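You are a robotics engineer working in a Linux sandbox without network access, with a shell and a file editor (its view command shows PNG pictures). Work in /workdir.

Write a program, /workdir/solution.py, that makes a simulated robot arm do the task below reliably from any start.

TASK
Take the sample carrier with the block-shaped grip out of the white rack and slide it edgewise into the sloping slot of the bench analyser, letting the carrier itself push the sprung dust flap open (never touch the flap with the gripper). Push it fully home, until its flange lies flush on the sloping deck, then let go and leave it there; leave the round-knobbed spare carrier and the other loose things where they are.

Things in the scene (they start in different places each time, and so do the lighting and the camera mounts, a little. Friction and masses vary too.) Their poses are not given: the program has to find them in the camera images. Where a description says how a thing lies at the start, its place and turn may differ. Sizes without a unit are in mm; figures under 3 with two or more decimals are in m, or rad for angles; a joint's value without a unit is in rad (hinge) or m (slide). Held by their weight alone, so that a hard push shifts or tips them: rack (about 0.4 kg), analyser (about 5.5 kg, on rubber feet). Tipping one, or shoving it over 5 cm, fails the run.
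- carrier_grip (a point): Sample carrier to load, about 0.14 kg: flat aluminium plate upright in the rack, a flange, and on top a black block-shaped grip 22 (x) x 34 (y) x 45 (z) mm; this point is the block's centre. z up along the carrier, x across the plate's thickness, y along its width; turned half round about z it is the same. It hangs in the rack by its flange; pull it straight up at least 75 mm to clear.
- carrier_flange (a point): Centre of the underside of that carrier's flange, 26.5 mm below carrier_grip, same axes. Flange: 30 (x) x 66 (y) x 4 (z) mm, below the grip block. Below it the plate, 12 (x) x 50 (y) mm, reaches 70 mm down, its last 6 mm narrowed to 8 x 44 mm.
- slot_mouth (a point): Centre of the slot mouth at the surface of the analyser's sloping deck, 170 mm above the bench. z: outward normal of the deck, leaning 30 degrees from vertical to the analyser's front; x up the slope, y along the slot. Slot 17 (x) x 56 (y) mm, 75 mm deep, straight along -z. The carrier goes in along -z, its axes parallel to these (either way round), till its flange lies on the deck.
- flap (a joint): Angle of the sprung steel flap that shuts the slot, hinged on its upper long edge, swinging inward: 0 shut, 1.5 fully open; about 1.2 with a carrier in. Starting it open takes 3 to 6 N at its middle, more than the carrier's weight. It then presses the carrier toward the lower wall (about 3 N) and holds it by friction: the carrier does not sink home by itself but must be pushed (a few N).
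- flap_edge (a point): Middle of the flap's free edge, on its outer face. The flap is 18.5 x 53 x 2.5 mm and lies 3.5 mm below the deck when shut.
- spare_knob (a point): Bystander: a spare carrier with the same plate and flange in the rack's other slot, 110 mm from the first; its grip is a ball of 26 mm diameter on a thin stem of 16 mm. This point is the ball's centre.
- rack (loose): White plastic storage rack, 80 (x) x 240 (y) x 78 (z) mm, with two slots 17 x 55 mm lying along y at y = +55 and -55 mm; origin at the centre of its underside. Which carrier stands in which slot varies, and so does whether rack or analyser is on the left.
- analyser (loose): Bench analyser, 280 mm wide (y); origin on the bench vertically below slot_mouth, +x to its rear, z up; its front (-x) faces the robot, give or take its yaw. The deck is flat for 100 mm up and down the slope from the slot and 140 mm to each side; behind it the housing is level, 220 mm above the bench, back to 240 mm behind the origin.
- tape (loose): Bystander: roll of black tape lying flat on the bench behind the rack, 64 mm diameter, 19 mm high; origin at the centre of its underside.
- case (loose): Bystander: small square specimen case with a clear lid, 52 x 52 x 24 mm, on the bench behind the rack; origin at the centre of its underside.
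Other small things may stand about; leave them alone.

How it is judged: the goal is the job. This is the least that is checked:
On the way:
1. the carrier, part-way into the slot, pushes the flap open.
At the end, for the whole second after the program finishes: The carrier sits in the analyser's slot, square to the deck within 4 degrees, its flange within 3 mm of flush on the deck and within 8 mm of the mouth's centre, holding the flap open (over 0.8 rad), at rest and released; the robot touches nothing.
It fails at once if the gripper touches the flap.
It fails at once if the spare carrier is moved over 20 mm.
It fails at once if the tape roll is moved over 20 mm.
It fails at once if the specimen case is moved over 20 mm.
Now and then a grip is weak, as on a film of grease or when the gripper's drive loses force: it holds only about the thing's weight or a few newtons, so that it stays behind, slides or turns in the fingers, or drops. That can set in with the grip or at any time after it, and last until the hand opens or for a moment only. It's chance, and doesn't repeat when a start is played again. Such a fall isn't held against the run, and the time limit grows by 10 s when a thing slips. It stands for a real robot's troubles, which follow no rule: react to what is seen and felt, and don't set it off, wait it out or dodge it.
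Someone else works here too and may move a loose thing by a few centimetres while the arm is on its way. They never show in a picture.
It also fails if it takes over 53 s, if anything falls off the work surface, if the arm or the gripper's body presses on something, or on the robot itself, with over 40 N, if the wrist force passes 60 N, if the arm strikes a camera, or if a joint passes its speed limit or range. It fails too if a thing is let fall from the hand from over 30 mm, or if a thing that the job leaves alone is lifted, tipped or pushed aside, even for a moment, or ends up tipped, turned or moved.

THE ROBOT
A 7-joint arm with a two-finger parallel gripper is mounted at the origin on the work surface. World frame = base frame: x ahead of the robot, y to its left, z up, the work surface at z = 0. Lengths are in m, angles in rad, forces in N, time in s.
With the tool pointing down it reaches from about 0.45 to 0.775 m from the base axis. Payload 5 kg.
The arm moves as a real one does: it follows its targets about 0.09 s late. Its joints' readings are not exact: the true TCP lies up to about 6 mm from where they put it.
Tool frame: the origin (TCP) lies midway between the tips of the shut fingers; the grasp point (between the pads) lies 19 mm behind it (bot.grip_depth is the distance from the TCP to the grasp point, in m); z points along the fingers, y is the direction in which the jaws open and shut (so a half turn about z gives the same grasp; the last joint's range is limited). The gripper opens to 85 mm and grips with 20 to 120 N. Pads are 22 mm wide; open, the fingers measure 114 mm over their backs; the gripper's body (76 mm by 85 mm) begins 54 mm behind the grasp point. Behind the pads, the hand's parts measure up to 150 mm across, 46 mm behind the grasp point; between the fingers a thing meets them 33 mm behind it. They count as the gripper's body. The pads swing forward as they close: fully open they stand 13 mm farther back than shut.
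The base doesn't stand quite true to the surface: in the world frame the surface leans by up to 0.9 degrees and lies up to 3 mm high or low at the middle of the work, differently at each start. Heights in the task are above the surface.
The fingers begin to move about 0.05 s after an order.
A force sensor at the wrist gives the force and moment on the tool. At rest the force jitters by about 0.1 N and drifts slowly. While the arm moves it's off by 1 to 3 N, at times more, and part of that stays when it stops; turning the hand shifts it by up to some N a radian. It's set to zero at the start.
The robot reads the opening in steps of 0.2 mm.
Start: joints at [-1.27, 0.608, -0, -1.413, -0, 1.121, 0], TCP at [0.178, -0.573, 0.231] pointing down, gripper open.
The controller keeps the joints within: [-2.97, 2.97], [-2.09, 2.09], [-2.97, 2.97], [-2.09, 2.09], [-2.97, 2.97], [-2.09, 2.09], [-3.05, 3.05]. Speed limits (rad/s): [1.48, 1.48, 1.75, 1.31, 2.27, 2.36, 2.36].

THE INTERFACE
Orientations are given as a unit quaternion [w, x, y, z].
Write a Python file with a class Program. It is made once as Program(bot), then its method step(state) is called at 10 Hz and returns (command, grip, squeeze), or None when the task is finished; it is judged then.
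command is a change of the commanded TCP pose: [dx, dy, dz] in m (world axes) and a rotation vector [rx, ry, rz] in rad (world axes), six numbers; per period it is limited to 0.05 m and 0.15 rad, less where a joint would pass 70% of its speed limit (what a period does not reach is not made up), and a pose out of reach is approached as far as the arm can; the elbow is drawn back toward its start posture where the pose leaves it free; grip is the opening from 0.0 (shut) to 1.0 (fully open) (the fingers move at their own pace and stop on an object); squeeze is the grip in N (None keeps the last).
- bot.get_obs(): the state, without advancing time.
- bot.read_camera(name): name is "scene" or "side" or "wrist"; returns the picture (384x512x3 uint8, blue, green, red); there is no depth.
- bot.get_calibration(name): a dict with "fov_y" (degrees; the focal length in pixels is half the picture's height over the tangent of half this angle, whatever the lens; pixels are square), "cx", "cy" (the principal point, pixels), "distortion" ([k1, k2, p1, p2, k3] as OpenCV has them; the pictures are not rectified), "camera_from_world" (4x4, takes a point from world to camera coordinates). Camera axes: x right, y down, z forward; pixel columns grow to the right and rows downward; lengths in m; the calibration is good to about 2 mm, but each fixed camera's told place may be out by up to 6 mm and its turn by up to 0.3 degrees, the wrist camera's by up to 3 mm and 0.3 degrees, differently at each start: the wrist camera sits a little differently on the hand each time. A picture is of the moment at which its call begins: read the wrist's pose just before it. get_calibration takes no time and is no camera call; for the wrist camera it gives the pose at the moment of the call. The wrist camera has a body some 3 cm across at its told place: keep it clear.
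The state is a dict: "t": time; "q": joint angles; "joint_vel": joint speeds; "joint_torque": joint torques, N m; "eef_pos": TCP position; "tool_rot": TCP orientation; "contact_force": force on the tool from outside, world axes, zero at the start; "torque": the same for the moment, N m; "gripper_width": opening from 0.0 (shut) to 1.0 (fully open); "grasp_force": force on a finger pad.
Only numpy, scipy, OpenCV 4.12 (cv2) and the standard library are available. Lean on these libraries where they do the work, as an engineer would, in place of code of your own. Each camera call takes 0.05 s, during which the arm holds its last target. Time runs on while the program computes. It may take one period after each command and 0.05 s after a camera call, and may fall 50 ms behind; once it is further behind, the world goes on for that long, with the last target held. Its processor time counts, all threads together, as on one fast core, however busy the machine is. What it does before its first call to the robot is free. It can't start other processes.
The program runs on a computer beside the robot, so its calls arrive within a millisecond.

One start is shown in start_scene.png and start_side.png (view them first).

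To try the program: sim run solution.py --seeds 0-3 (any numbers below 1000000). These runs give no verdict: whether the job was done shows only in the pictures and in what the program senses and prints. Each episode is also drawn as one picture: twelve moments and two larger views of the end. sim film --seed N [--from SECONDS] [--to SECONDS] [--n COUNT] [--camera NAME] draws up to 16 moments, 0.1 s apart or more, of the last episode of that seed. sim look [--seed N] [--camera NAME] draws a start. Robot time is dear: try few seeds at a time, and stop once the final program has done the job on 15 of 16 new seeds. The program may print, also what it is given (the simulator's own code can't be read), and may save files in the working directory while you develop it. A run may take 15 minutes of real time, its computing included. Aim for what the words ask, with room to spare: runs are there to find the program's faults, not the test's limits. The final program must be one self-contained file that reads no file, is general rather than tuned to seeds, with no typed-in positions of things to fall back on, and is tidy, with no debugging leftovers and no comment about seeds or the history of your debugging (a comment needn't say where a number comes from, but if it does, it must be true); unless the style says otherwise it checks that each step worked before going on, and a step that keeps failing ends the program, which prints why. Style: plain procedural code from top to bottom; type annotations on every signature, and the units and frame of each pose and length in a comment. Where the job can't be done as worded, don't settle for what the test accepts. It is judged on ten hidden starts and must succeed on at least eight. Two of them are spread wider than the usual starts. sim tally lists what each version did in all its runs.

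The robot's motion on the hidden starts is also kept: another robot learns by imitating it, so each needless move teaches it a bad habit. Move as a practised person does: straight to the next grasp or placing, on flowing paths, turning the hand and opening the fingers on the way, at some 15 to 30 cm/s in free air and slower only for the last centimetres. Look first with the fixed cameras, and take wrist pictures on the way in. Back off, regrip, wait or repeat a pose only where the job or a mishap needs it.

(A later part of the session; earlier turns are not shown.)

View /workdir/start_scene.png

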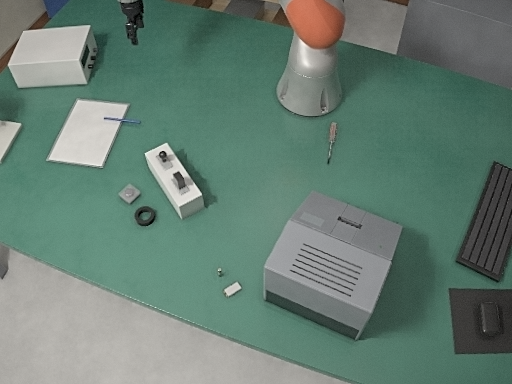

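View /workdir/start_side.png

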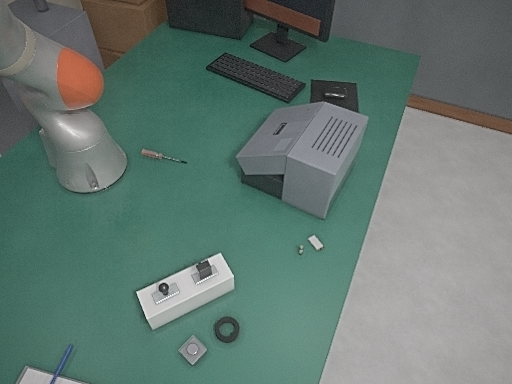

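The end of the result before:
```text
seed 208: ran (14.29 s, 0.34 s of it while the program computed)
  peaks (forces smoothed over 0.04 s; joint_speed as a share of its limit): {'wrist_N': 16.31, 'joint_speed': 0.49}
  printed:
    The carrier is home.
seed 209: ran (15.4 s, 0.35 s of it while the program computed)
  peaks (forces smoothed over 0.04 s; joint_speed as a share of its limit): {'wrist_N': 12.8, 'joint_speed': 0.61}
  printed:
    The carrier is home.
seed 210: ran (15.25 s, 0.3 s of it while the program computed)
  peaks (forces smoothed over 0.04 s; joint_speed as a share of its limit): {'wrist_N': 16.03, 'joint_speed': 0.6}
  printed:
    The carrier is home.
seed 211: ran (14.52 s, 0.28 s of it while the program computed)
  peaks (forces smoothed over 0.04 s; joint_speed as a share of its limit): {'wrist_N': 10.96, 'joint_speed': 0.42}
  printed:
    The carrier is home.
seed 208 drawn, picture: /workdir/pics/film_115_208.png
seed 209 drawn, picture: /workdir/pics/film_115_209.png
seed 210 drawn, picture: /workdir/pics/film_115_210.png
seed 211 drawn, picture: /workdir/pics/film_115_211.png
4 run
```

```bash
cd /workdir && sim run solution.py --seeds 212-215; sim tally | tail -30
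```

```text
seed 212: ran (16.42 s, 0.28 s of it while the program computed)
  peaks (forces smoothed over 0.04 s; joint_speed as a share of its limit): {'wrist_N': 14.19, 'joint_speed': 0.37}
  printed:
    The carrier is home.
seed 213: ran (15.14 s, 0.29 s of it while the program computed)
  peaks (forces smoothed over 0.04 s; joint_speed as a share of its limit): {'wrist_N': 14.75, 'joint_speed': 0.38}
  printed:
    The carrier is home.
seed 214: ran (18.72 s, 0.27 s of it while the program computed)
  peaks (forces smoothed over 0.04 s; joint_speed as a share of its limit): {'wrist_N': 40.63, 'joint_speed': 0.58}; upsets: ['analyser was moved 24 mm at 10.4 s']
  printed:
    The carrier is home.
seed 215: ran (16.11 s, 0.51 s of it while the program computed)
  peaks (forces smoothed over 0.04 s; joint_speed as a share of its limit): {'wrist_N': 19.05, 'joint_speed': 0.4}; upsets: ['analyser was moved 25 mm at 7.4 s']
  printed:
    The carrier is home.
seed 212 drawn, picture: /workdir/pics/film_119_212.png
seed 213 drawn, picture: /workdir/pics/film_119_213.png
seed 214 drawn, picture: /workdir/pics/film_119_214.png
seed 215 drawn, picture: /workdir/pics/film_119_215.png
4 run
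versions 1-20: 81 runs
version 21, dev.py: 1 runs, on seeds 3; peak wrist force 22 N, highest fall 0 mm, largest shift of a thing to be left alone 0 mm
version 22, dev.py: 1 runs, on seeds 125; peak wrist force 63 N, highest fall 0 mm, largest shift of a thing to be left alone 0 mm
version 23, dev.py: 2 runs, on seeds 120,123; peak wrist force 13 N, highest fall 0 mm, largest shift of a thing to be left alone 0 mm
version 24, dev.py: 1 runs, on seeds 125; peak wrist force 19 N, highest fall 0 mm, largest shift of a thing to be left alone 0 mm
version 25, dev.py: 1 runs, on seeds 120; peak wrist force 13 N, highest fall 0 mm, largest shift of a thing to be left alone 0 mm
version 26, dev.py: 1 runs, on seeds 114; peak wrist force 8 N, highest fall 0 mm, largest shift of a thing to be left alone 0 mm
version 27, dev.py: 8 runs, on seeds 100-107; peak wrist force 60 N, highest fall 0 mm, largest shift of a thing to be left alone 1 mm
version 28, dev.py: 1 runs, on seeds 102; peak wrist force 60 N, highest fall 0 mm, largest shift of a thing to be left alone 0 mm
version 29, dev.py: 4 runs, on seeds 23,102,108,125; peak wrist force 31 N, highest fall 0 mm, largest shift of a thing to be left alone 0 mm
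version 30, dev.py: 1 runs, on seeds 111; peak wrist force 7 N, highest fall 6 mm, largest shift of a thing to be left alone 0 mm
version 31, dev.py: 1 runs, on seeds 112; peak wrist force 17 N, highest fall 0 mm, largest shift of a thing to be left alone 0 mm
version 32, solution.py as it stands: 16 runs, on seeds 200-215; peak wrist force 41 N, highest fall 0 mm, largest shift of a thing to be left alone 0 mm
```

```bash
cd /workdir && python3 -c "
import cv2,numpy as np,glob
ims=[]
for s in range(200,216):
    f=sorted(glob.glob(f'pics/film_*_{s}.png'))[-1]
    im=cv2.imread(f)[675:,:600]
    c=cv2.resize(im[150:350,200:420],None,fx=1.4,fy=1.4,interpolation=cv2.INTER_CUBIC)
    cv2.putText(c,str(s),(4,18),0,.6,(0,255,255),2)
    ims.append(c)
cv2.imwrite('ends.png',np.vstack([np.hstack(ims[i:i+4]) for i in range(0,16,4)]))
"; sim film --seed 214 --from 9.6 --to 13.5 --n 16 --camera wrist
```

View /workdir/ends.png

```text
picture: /workdir/pics/part_4_214.png
```

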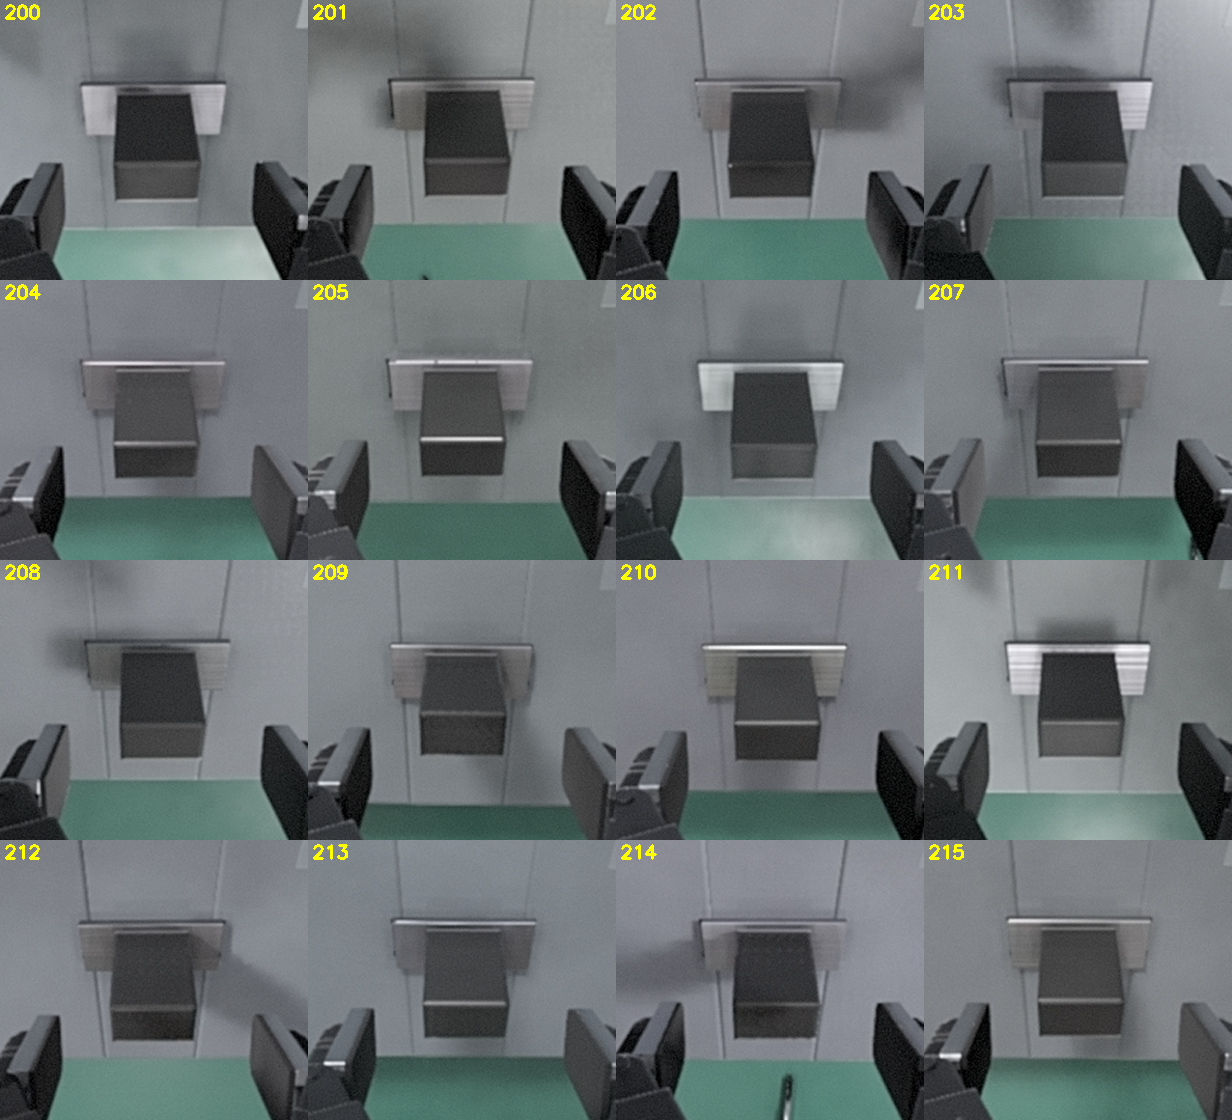

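View /workdir/pics/part_4_214.png

```bash
cd /workdir && sed -n 290,630p solution.py; sim tally --help 2>&1 | head
```

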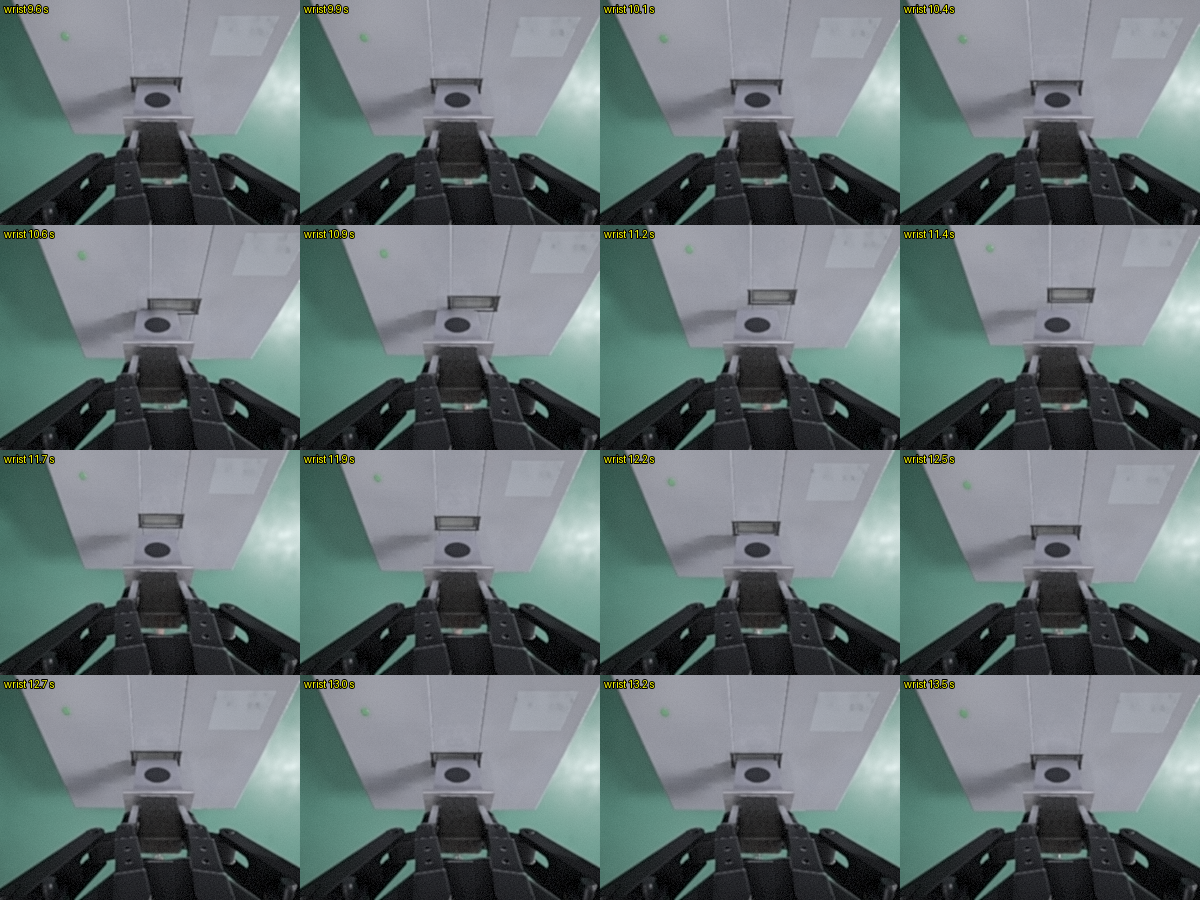

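```text
    offsets = np.arange(-reach - 1, reach + 1.01, .25)
    scan = pixels[:, None] + across[:, None] * offsets[:, None]
    profile = sum(sample(view.image, scan + along[:, None] * k) for k in (-1.5, -.5, .5, 1.5))
    slope = ndimage.gaussian_filter1d(profile, 2.5, axis=1, order=1, mode="nearest")  # grey levels per pixel
    strength = np.where(edges[:, 6:] == DARK, slope.sum(2) / np.sqrt(3), norm(slope, axis=2))
    strength *= strength == ndimage.maximum_filter1d(strength, 3, axis=1)
    strength[:, [0, -1]] = 0
    peak = (strength * np.exp(-.5 * (offsets / reach) ** 2)).argmax(1)
    in_view = ((pixels > 2) & (pixels < np.array(view.hidden.shape[::-1]) - 3)).all(1)
    in_view &= sample(view.hidden, pixels[None])[0] == 0
    to_camera = inv(view.from_world @ thing)[:3, 3] - edges[:, :3]
    in_view &= (edges[:, 6] != FOOT) | (np.cross(edges[:, 3:6], to_camera)[:, 2] < 0)
    index = np.arange(len(edges))
    found = in_view & (strength[index, peak] > 4)
    return edges[found, :3], across[found], scan[index, peak][found], int(in_view.sum())


def support(views: list[View], edges: Array, thing: Array, tolerance: float = 1.1) -> float:
    """Share (0 to 1) of the edges in view that the pictures confirm at this pose, within tolerance (pixels)."""
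    confirmed = in_view = 0
    for view in views:
        points, normals, matches, count = match_edges(view, edges, thing, np.ceil(tolerance))
        confirmed += (abs(((project(view, apply(thing, points)) - matches) * normals).sum(1)) < tolerance).sum()
        in_view += count
    return confirmed / max(in_view, .4 * len(edges) * len(views))


def fit(views: list[View], edges: Array, guess: Array, doubt: Sequence[float], reach: float) -> Array:
    """Pose that lays the edges on the pictures, searching from reach pixels inward.

    doubt is the guess's uncertainty along (m) and about (rad) the thing's own x, y and z axes.
    """
    def moved(x: Array) -> Array:
        return guess @ pose(x[:3] * doubt[:3], x[3:] * doubt[3:])

    def residuals(x: Array) -> Array:
        thing, scale = moved(x), max(.6, reach / 4)
        gaps = np.concatenate([((project(view, apply(thing, points)) - matches) * normals).sum(1)
                               for view, (points, normals, matches, _) in zip(views, matched)])
        return np.r_[np.sign(gaps) * scale * np.sqrt(np.log1p((gaps / scale) ** 2)), x]  # Cauchy loss, prior

    x = np.zeros(6)
    while reach >= 2:
        matched = [match_edges(view, edges, moved(x), reach) for view in views]
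        x = least_squares(residuals, x, method="lm", xtol=1e-3, ftol=1e-3, max_nfev=40).x
        reach /= 2
    return moved(x)


def levelled(thing: Array) -> Array:
    """The pose of a standing thing with only its yaw kept."""
    return pose(thing[:3, 3], (0, 0, np.arctan2(thing[1, 0], thing[0, 0])))


def nudges(thing: Array) -> Array:
    """Stack of poses to which someone may have pushed or turned a thing on the bench."""
    shifts = np.arange(-.064, .065, .008)
    moves = lattice(shifts, shifts, (0,), (0,), (0,), np.radians(np.arange(-16, 17, 4)))
    return pose(thing[:3, 3] + moves[:, :3], moves[:, 3:]) @ pose(-thing[:3, 3]) @ thing


def best_fit(views: list[View], edges: Array, guesses: list[Array]) -> Array | None:
    """The best supported of the fits to the fixed cameras' views from these guesses; None if none is credible."""
    fits = [fit(views, edges, guess, (.02, .02, .001, .003, .003, .1), 4) for guess in guesses]
    thing = max(fits, key=lambda candidate: support(views, edges, candidate))
    return thing if support(views, edges, thing) > .35 else None


def find_rack(views: list[View]) -> Array | None:
    """The rack's pose from the fixed cameras: a pale oblong with two black grips on it."""
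    found = search_bench(views, RACK_EDGES, np.eye(4), np.radians(np.arange(-90, 90, 4)), .005)
    _, guess = max(found, key=lambda f: f[0] * sum(contrast(v, f[1], RACK_DARK, RACK_PALE) for v in views))
    return best_fit(views, RACK_EDGES, [guess])


def find_slot(views: list[View]) -> Array | None:
    """The slot's pose from the analyser's outline in the fixed cameras."""
    found = search_bench(views, ANALYSER_LEVEL_EDGES, np.eye(4), np.radians(np.arange(-75, 76, 3)), .005)
    analyser = best_fit(views, ANALYSER_EDGES, [guess for _, guess in found[:2]])
    return None if analyser is None else analyser @ SLOT_ON_ANALYSER


def find_seat(views: list[View], rack: Array) -> Array:
    """Pose in the rack's frame of the carrier with the block, which shows more black than the ball."""
    return min(SEATS, key=lambda seat: sum(brightness(v, rack @ seat, BLOCK_INTERIOR).mean() for v in views))


def find_lying(views: list[View]) -> Array | None:
    """Pose of the carrier lying flat on the bench, from whichever view shows it best; None if none does."""
    candidates = []
    for view in views:
        found = search_bench([view], FACE_EDGES, LYING, np.radians(np.arange(0, 360, 8)), .003)
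        _, guess = max(found, key=lambda f: f[0] * contrast(view, f[1], FACE_DARK, FACE_PALE))
        carrier = fit([view], FACE_EDGES, guess, (.002, .01, .01, .1, .01, .01), 4)
        if contrast(view, carrier, FACE_DARK, FACE_PALE) > .25:
            candidates.append((support([view], FACE_EDGES, carrier), carrier))
    share, carrier = max(candidates, key=lambda candidate: candidate[0], default=(0., None))
    return carrier if share > .8 else None


def track(view: View, edges: Array, thing: Array, doubt: Sequence[float], guesses: Array) -> Array | None:
    """A thing's pose in a wrist view: near the expected pose or else near one of a stack of guesses; None if unseen.

    Its dark-sided edges, being the most distinctive, have to be confirmed on their own too.
    """
    def confirmed(candidate: Array) -> float:
        return min(support([view], part, candidate) for part in (edges, edges[edges[:, 6] == DARK]) if len(part) > 20)

    for reach in (4, 16):
        seen = fit([view], edges, thing, doubt, reach)
        if confirmed(seen) > .75:
            return seen
    seen = max(seen, fit([view], edges, best_guess(view, edges, guesses), doubt, 8), key=confirmed)
    return seen if confirmed(seen) > .55 else None


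def unhidden(view: View, carrier: Array, edges: Array) -> Array:
    """The carrier's edges, less those on the plate that the flange hides from the camera."""
    camera = inv(view.from_world @ carrier)[:3, 3]  # carrier frame
    x, z = edges[:, 0], edges[:, 2]
    return edges[(z >= 0) | ((x - .017) * max(camera[2], 0) > (camera[0] - .017) * z)]


def track_hold(view: View, tool: Array, hold: Array) -> Array | None:
    """The hold in a wrist view, however the carrier has slid or turned between the pads; None if unseen."""
    carrier = tool @ inv(hold)
    pivot = raised(hold, -.015)[:3, 3]  # between the pads, carrier frame
    moves = lattice(np.arange(-.012, .013, .003), (0,), np.arange(-.030, .010, .003),
                    (0,), np.radians(np.arange(-45, 46, 3)), (0,))
    guesses = carrier @ pose(pivot, moves[:, 3:]) @ pose(moves[:, :3] - pivot)
    edges = unhidden(view, carrier, np.vstack([FLANGE_EDGES, PLATE_EDGES]))
    seen = track(view, edges, carrier, (.004, .003, .004, .005, .03, .005), guesses)
    return None if seen is None else inv(seen) @ tool


# ---------------------------------------------------------------- the arm

PERIOD = .1                       # s
SHOULDER = np.array([0, 0, .36])  # m, world
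UPPER_ARM, FOREARM, WRIST_TO_TCP = .42, .40, .2994  # m
NEAREST_WRIST, FARTHEST_WRIST = .411, .812  # m from the shoulder: elbow at its stop, and nearly straight
MOST_WRIST_BEND = 2.09  # rad
FULL_OPENING, GRASP_OPENING = .085, .062  # m between the pads
SQUEEZE = 80.       # N
TRAVEL_SPEED = .28  # m/s
BLEND = 4           # periods over which speed changes and corners are rounded


@dataclass
class Arm:
    """The commanded pose is the running mean of a lead point's trail, which makes the paths flow."""
    bot: Any
    state: dict[str, Any]
    target: Array              # commanded tool pose, world
    lead: Array                # path coordinates
    trail: Array               # the lead in the last BLEND periods
    commands: Array            # the last two, newest first
    time_left: float = PERIOD  # s of this period that the lead has not used
    opening: float = GRASP_OPENING  # m
    hold: Array | None = None  # None while the hand is empty


def tool_pose(state: dict[str, Any]) -> Array:
    return pose(state["eef_pos"], Rotation.from_quat(state["tool_rot"], scalar_first=True).as_rotvec())


def jaw_gap(arm: Arm) -> float:
    """Distance between the pads (m)."""
    return arm.state["gripper_width"] * FULL_OPENING


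def gripping_firmly(arm: Arm) -> bool:
    return arm.state["grasp_force"] > SQUEEZE / 2


def posture(tool: Array) -> tuple[float, float, float]:
    """Shoulder-to-wrist distance (m) and the elbow's and wrist's bends (rad) at a tool pose, elbow up."""
    wrist = tool[:3, 3] - WRIST_TO_TCP * tool[:3, 2] - SHOULDER
    span, bearing = norm(wrist), np.arctan2(wrist[1], wrist[0])
    bend = np.arccos(np.clip((span ** 2 - UPPER_ARM ** 2 - FOREARM ** 2) / (2 * UPPER_ARM * FOREARM), -1, 1))
    slant = np.arccos(wrist[2] / span) + np.arctan2(UPPER_ARM * np.sin(bend), FOREARM + UPPER_ARM * np.cos(bend))
    forearm = Rotation.from_euler("ZY", (bearing, slant)).apply((0, 0, 1))
    return span, bend, np.arccos(np.clip(forearm @ tool[:3, 2], -1, 1))


def to_path(tool: Array, near: float = 0.) -> Array:
    """Path coordinates of a tool pose: radius (m), bearing, height (m), twist from the bearing, pitch, roll (rad).

    The twist is taken within half a turn of near. Straight lines in these coordinates swing round
    the base, and with near at zero they keep the last joint within its range.
    """
    bearing = np.arctan2(tool[1, 3], tool[0, 3])
    angles = Rotation.from_matrix((pose(turn=(0, 0, -bearing)) @ tool @ TOOL_DOWN)[:3, :3]).as_euler("ZYX")
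    angles[0] = np.unwrap([near, angles[0]])[1]
    return np.array([np.hypot(*tool[:2, 3]), bearing, tool[2, 3], *angles])


def from_path(point: Array) -> Array:
    """Tool pose of path coordinates."""
    turn = Rotation.from_euler("ZYX", point[3:]).as_rotvec()
    return pose(turn=(0, 0, point[1])) @ pose((point[0], 0, point[2]), turn) @ TOOL_DOWN


def lead_to(arm: Arm, tool: Array) -> None:
    """Put the lead at a nearby tool pose."""
    arm.lead = to_path(tool, arm.lead[3])


def halt(arm: Arm) -> None:
    """Drop the rest of the path and stay where the tool is now."""
    lead_to(arm, tool_pose(arm.state))
    arm.trail[:] = arm.lead


def tick(arm: Arm, periods: int = 1) -> Steps:
    """Let control periods pass while the arm follows the lead."""
    for _ in range(periods):
        arm.trail, arm.time_left = np.vstack([arm.trail[1:], arm.lead]), PERIOD
        wanted = from_path(arm.trail.mean(0))
        arm.commands = np.array([difference(wanted, arm.target), arm.commands[0]])
        yield arm.commands[0], arm.opening / FULL_OPENING, SQUEEZE
        # What neither the arm's measured lag nor contact explains, the controller has cut from the command.
        cut = difference(tool_pose(arm.state), wanted) + np.array([.715, .055]) @ arm.commands
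        for part, give in ((slice(0, 3), 1e-4), (slice(3, 6), 1e-3)):  # m/N, rad/N
            tolerance = .1 * norm(arm.commands[:, part]) + give * norm(arm.state["contact_force"])
            cut[part] *= max(0, 1 - tolerance / (norm(cut[part]) + 1e-9))
        arm.target = pose(wanted[:3, 3] + cut[:3], cut[3:]) @ pose(-wanted[:3, 3]) @ wanted
        if arm.hold is not None and jaw_gap(arm) < BLOCK_WIDTH - .008:
            raise Lost("the carrier left the fingers")


def follow(arm: Arm, waypoints: Sequence[Array], speed: float) -> Steps:
    """Lead through free air along path coordinates at speed (m/s); the arm is still under way on return."""
    for goal in waypoints:
        while True:
            way = goal - arm.lead
            duration = max(norm(way[:3] * (1, arm.lead[0], 1)) / speed, abs(way[3]) / 1.2, norm(way[4:]) / .6, 1e-6)
            bends = [posture(from_path(arm.lead + way * share))[1] for share in (0, min(1, PERIOD / duration))]
            duration *= np.clip(abs(bends[1] - bends[0]) / min(duration, PERIOD) / .8, 1, 4)  # elbow under 0.8 rad/s
            if duration <= arm.time_left:
                arm.lead, arm.time_left = goal, arm.time_left - duration
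                break
            arm.lead = arm.lead + way * arm.time_left / duration
            yield from tick(arm)
            if norm(arm.state["contact_force"]) > 25:
                halt(arm)
                yield from tick(arm)
                raise GiveUp("the hand met something in what should be free air")


def glide(arm: Arm, tool: Array, speed: float) -> Steps:
    """Lead straight to a nearby tool pose at speed (m/s)."""
    yield from follow(arm, [to_path(tool, arm.lead[3])], speed)


# ---------------------------------------------------------------- planning

@dataclass
class Bench:
    """Latest knowledge of where things are."""
    rack: Array     # world pose
    seat: Array     # pose of the carrier's place in the rack, rack frame
    slot: Array     # world pose
    carrier: Array  # world pose where it last rested
    place: str      # what it last rested in or on: "rack", "slot" or "bench"


def ground(bench: Bench, points: Array, margin: float) -> Array:
    """World height (m) of what stands under world points, with each thing widened by margin (m)."""
    analyser = bench.slot @ inv(SLOT_ON_ANALYSER)
    x, y, _ = apply(inv(analyser), points).T
    over = (abs(y) < .140 + margin) & (x > -DECK_RUN - margin) & (x < .240 + margin)
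    height = over * (analyser[2, 3] + np.minimum(.220, .170 + (x + margin) * np.tan(SLOPE)))
    x, y, _ = apply(inv(bench.rack), points).T
    height = np.maximum(height, RACK_HEIGHT * ((abs(x) < .040 + margin) & (abs(y) < .120 + margin)))
    return np.maximum(height, .125 * (np.hypot(x, y + bench.seat[1, 3]) < .013 + margin))  # the spare's ball


def travel(arm: Arm, bench: Bench, tool: Array) -> Steps:
    """Lead to a tool pose by the lowest arch that keeps the hand and its load clear of everything."""
    corners = np.vstack([PAD_CORNERS, BODY_CORNERS])
    if arm.hold is not None:
        corners = np.vstack([corners, apply(inv(arm.hold), CARRIER_CORNERS)])
    path = np.linspace(arm.lead, to_path(tool), 25)
    rise = np.zeros(len(path))  # m above the straight path
    for i in range(1, len(path) - 1):
        points = apply(from_path(path[i]), corners)
        rise[i] = max(0, (ground(bench, points, .05) + .035 - points[:, 2]).max())
    path[:, 2] += rise
    profile = np.vstack([np.c_[np.arange(len(path)), rise], (len(path) / 2, -1)])
    yield from follow(arm, path[sorted(ConvexHull(profile).vertices)[1:-1]], TRAVEL_SPEED)


def reach_to_spare(tools: list[Array]) -> float:
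    """How far (m) the worst of the tool poses is from the arm's limits; 1 rad of wrist bend counts as 0.1 m."""
    return min(min(span - NEAREST_WRIST, FARTHEST_WRIST - span, .1 * (MOST_WRIST_BEND - wrist_bend))
               for span, _, wrist_bend in map(posture, tools))


def stroke_reach(mouth: Array, hold: Array) -> float:
    """Reach to spare (m) over the whole stroke into a mouth."""
    return reach_to_spare([raised(mouth, height) @ hold for height in (0, .05, .10)])


def plan_grasp(bench: Bench, grip_depth: float) -> Array:
    """Hold with the most room both at the carrier and at the slot; sets which way round the carrier is taken."""
    lying = bench.place == "bench"
    facings = [bench.carrier] + [bench.carrier @ HALF_TURN] * (bench.place == "rack")
    grasp_point = (.007, 0, .033) if lying else (0, 0, .0315)  # carrier frame: pads clear of bench and flange
    options = []
    for carrier, tilt in product(facings, np.radians(np.arange(30, 63, 2) if lying else np.arange(4, 51, 2))):
        hold = raised(pose(grasp_point, (0, tilt, 0)) @ TOOL_DOWN, grip_depth)
        tool = carrier @ hold
        body = apply(tool, BODY_CORNERS)
        clearance = next((m for m in (0, .01, .02, .03, .04) if (body[:, 2] < ground(bench, body, m) + .01).any()), .05)
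        room = min(reach_to_spare([tool, pose((0, 0, HOVER)) @ tool]), stroke_reach(bench.slot, hold), clearance - .012)
        cramped = 12 * max(0, .038 - room) + 150 * max(0, .012 - room)
        poor_view = 2 * max(0, .28 - tilt)  # with little tilt the carrier hides the slot
        cost = cramped + poor_view + abs(tilt - .44) + .3 * abs(to_path(tool)[3])
        options.append((cost, room, carrier, hold))
    _, room, bench.carrier, hold = min(options, key=lambda option: option[0])
    if room < -.003:
        raise GiveUp(f"no grasp lets the arm reach both the carrier ({bench.place}) and the slot")
    return hold


# ---------------------------------------------------------------- looking

def see_in_rack(view: View, tool: Array, bench: Bench) -> Array | None:
    """Pose of the carrier standing in the rack, +x toward the camera, or None; brings the rack up to date."""
    rack = track(past_the_hand(view, tool), RACK_EDGES, levelled(bench.rack),
                 (.02, .02, .005, .003, .003, .1), nudges(bench.rack))
    if rack is None or contrast(view, rack, RACK_DARK, RACK_PALE) < .15:
        return None
    facing = np.eye(4) if rack[:3, 0] @ tool[:3, 0] > 0 else HALF_TURN
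    fits = [fit([view], BLOCK_EDGES, rack @ seat @ facing, (.002, .002, .001, .003, .003, .03), 4) for seat in SEATS]
    shares = [support([view], BLOCK_EDGES, carrier) for carrier in fits]
    best = np.argmax([share + .1 * (seat is bench.seat) for share, seat in zip(shares, SEATS)])
    if shares[best] < .55:
        return None
    bench.rack, bench.seat = rack, SEATS[best]
usage: sim tally [-h] [program]

positional arguments:
  program

options:
  -h, --help  show this help message and exit
```

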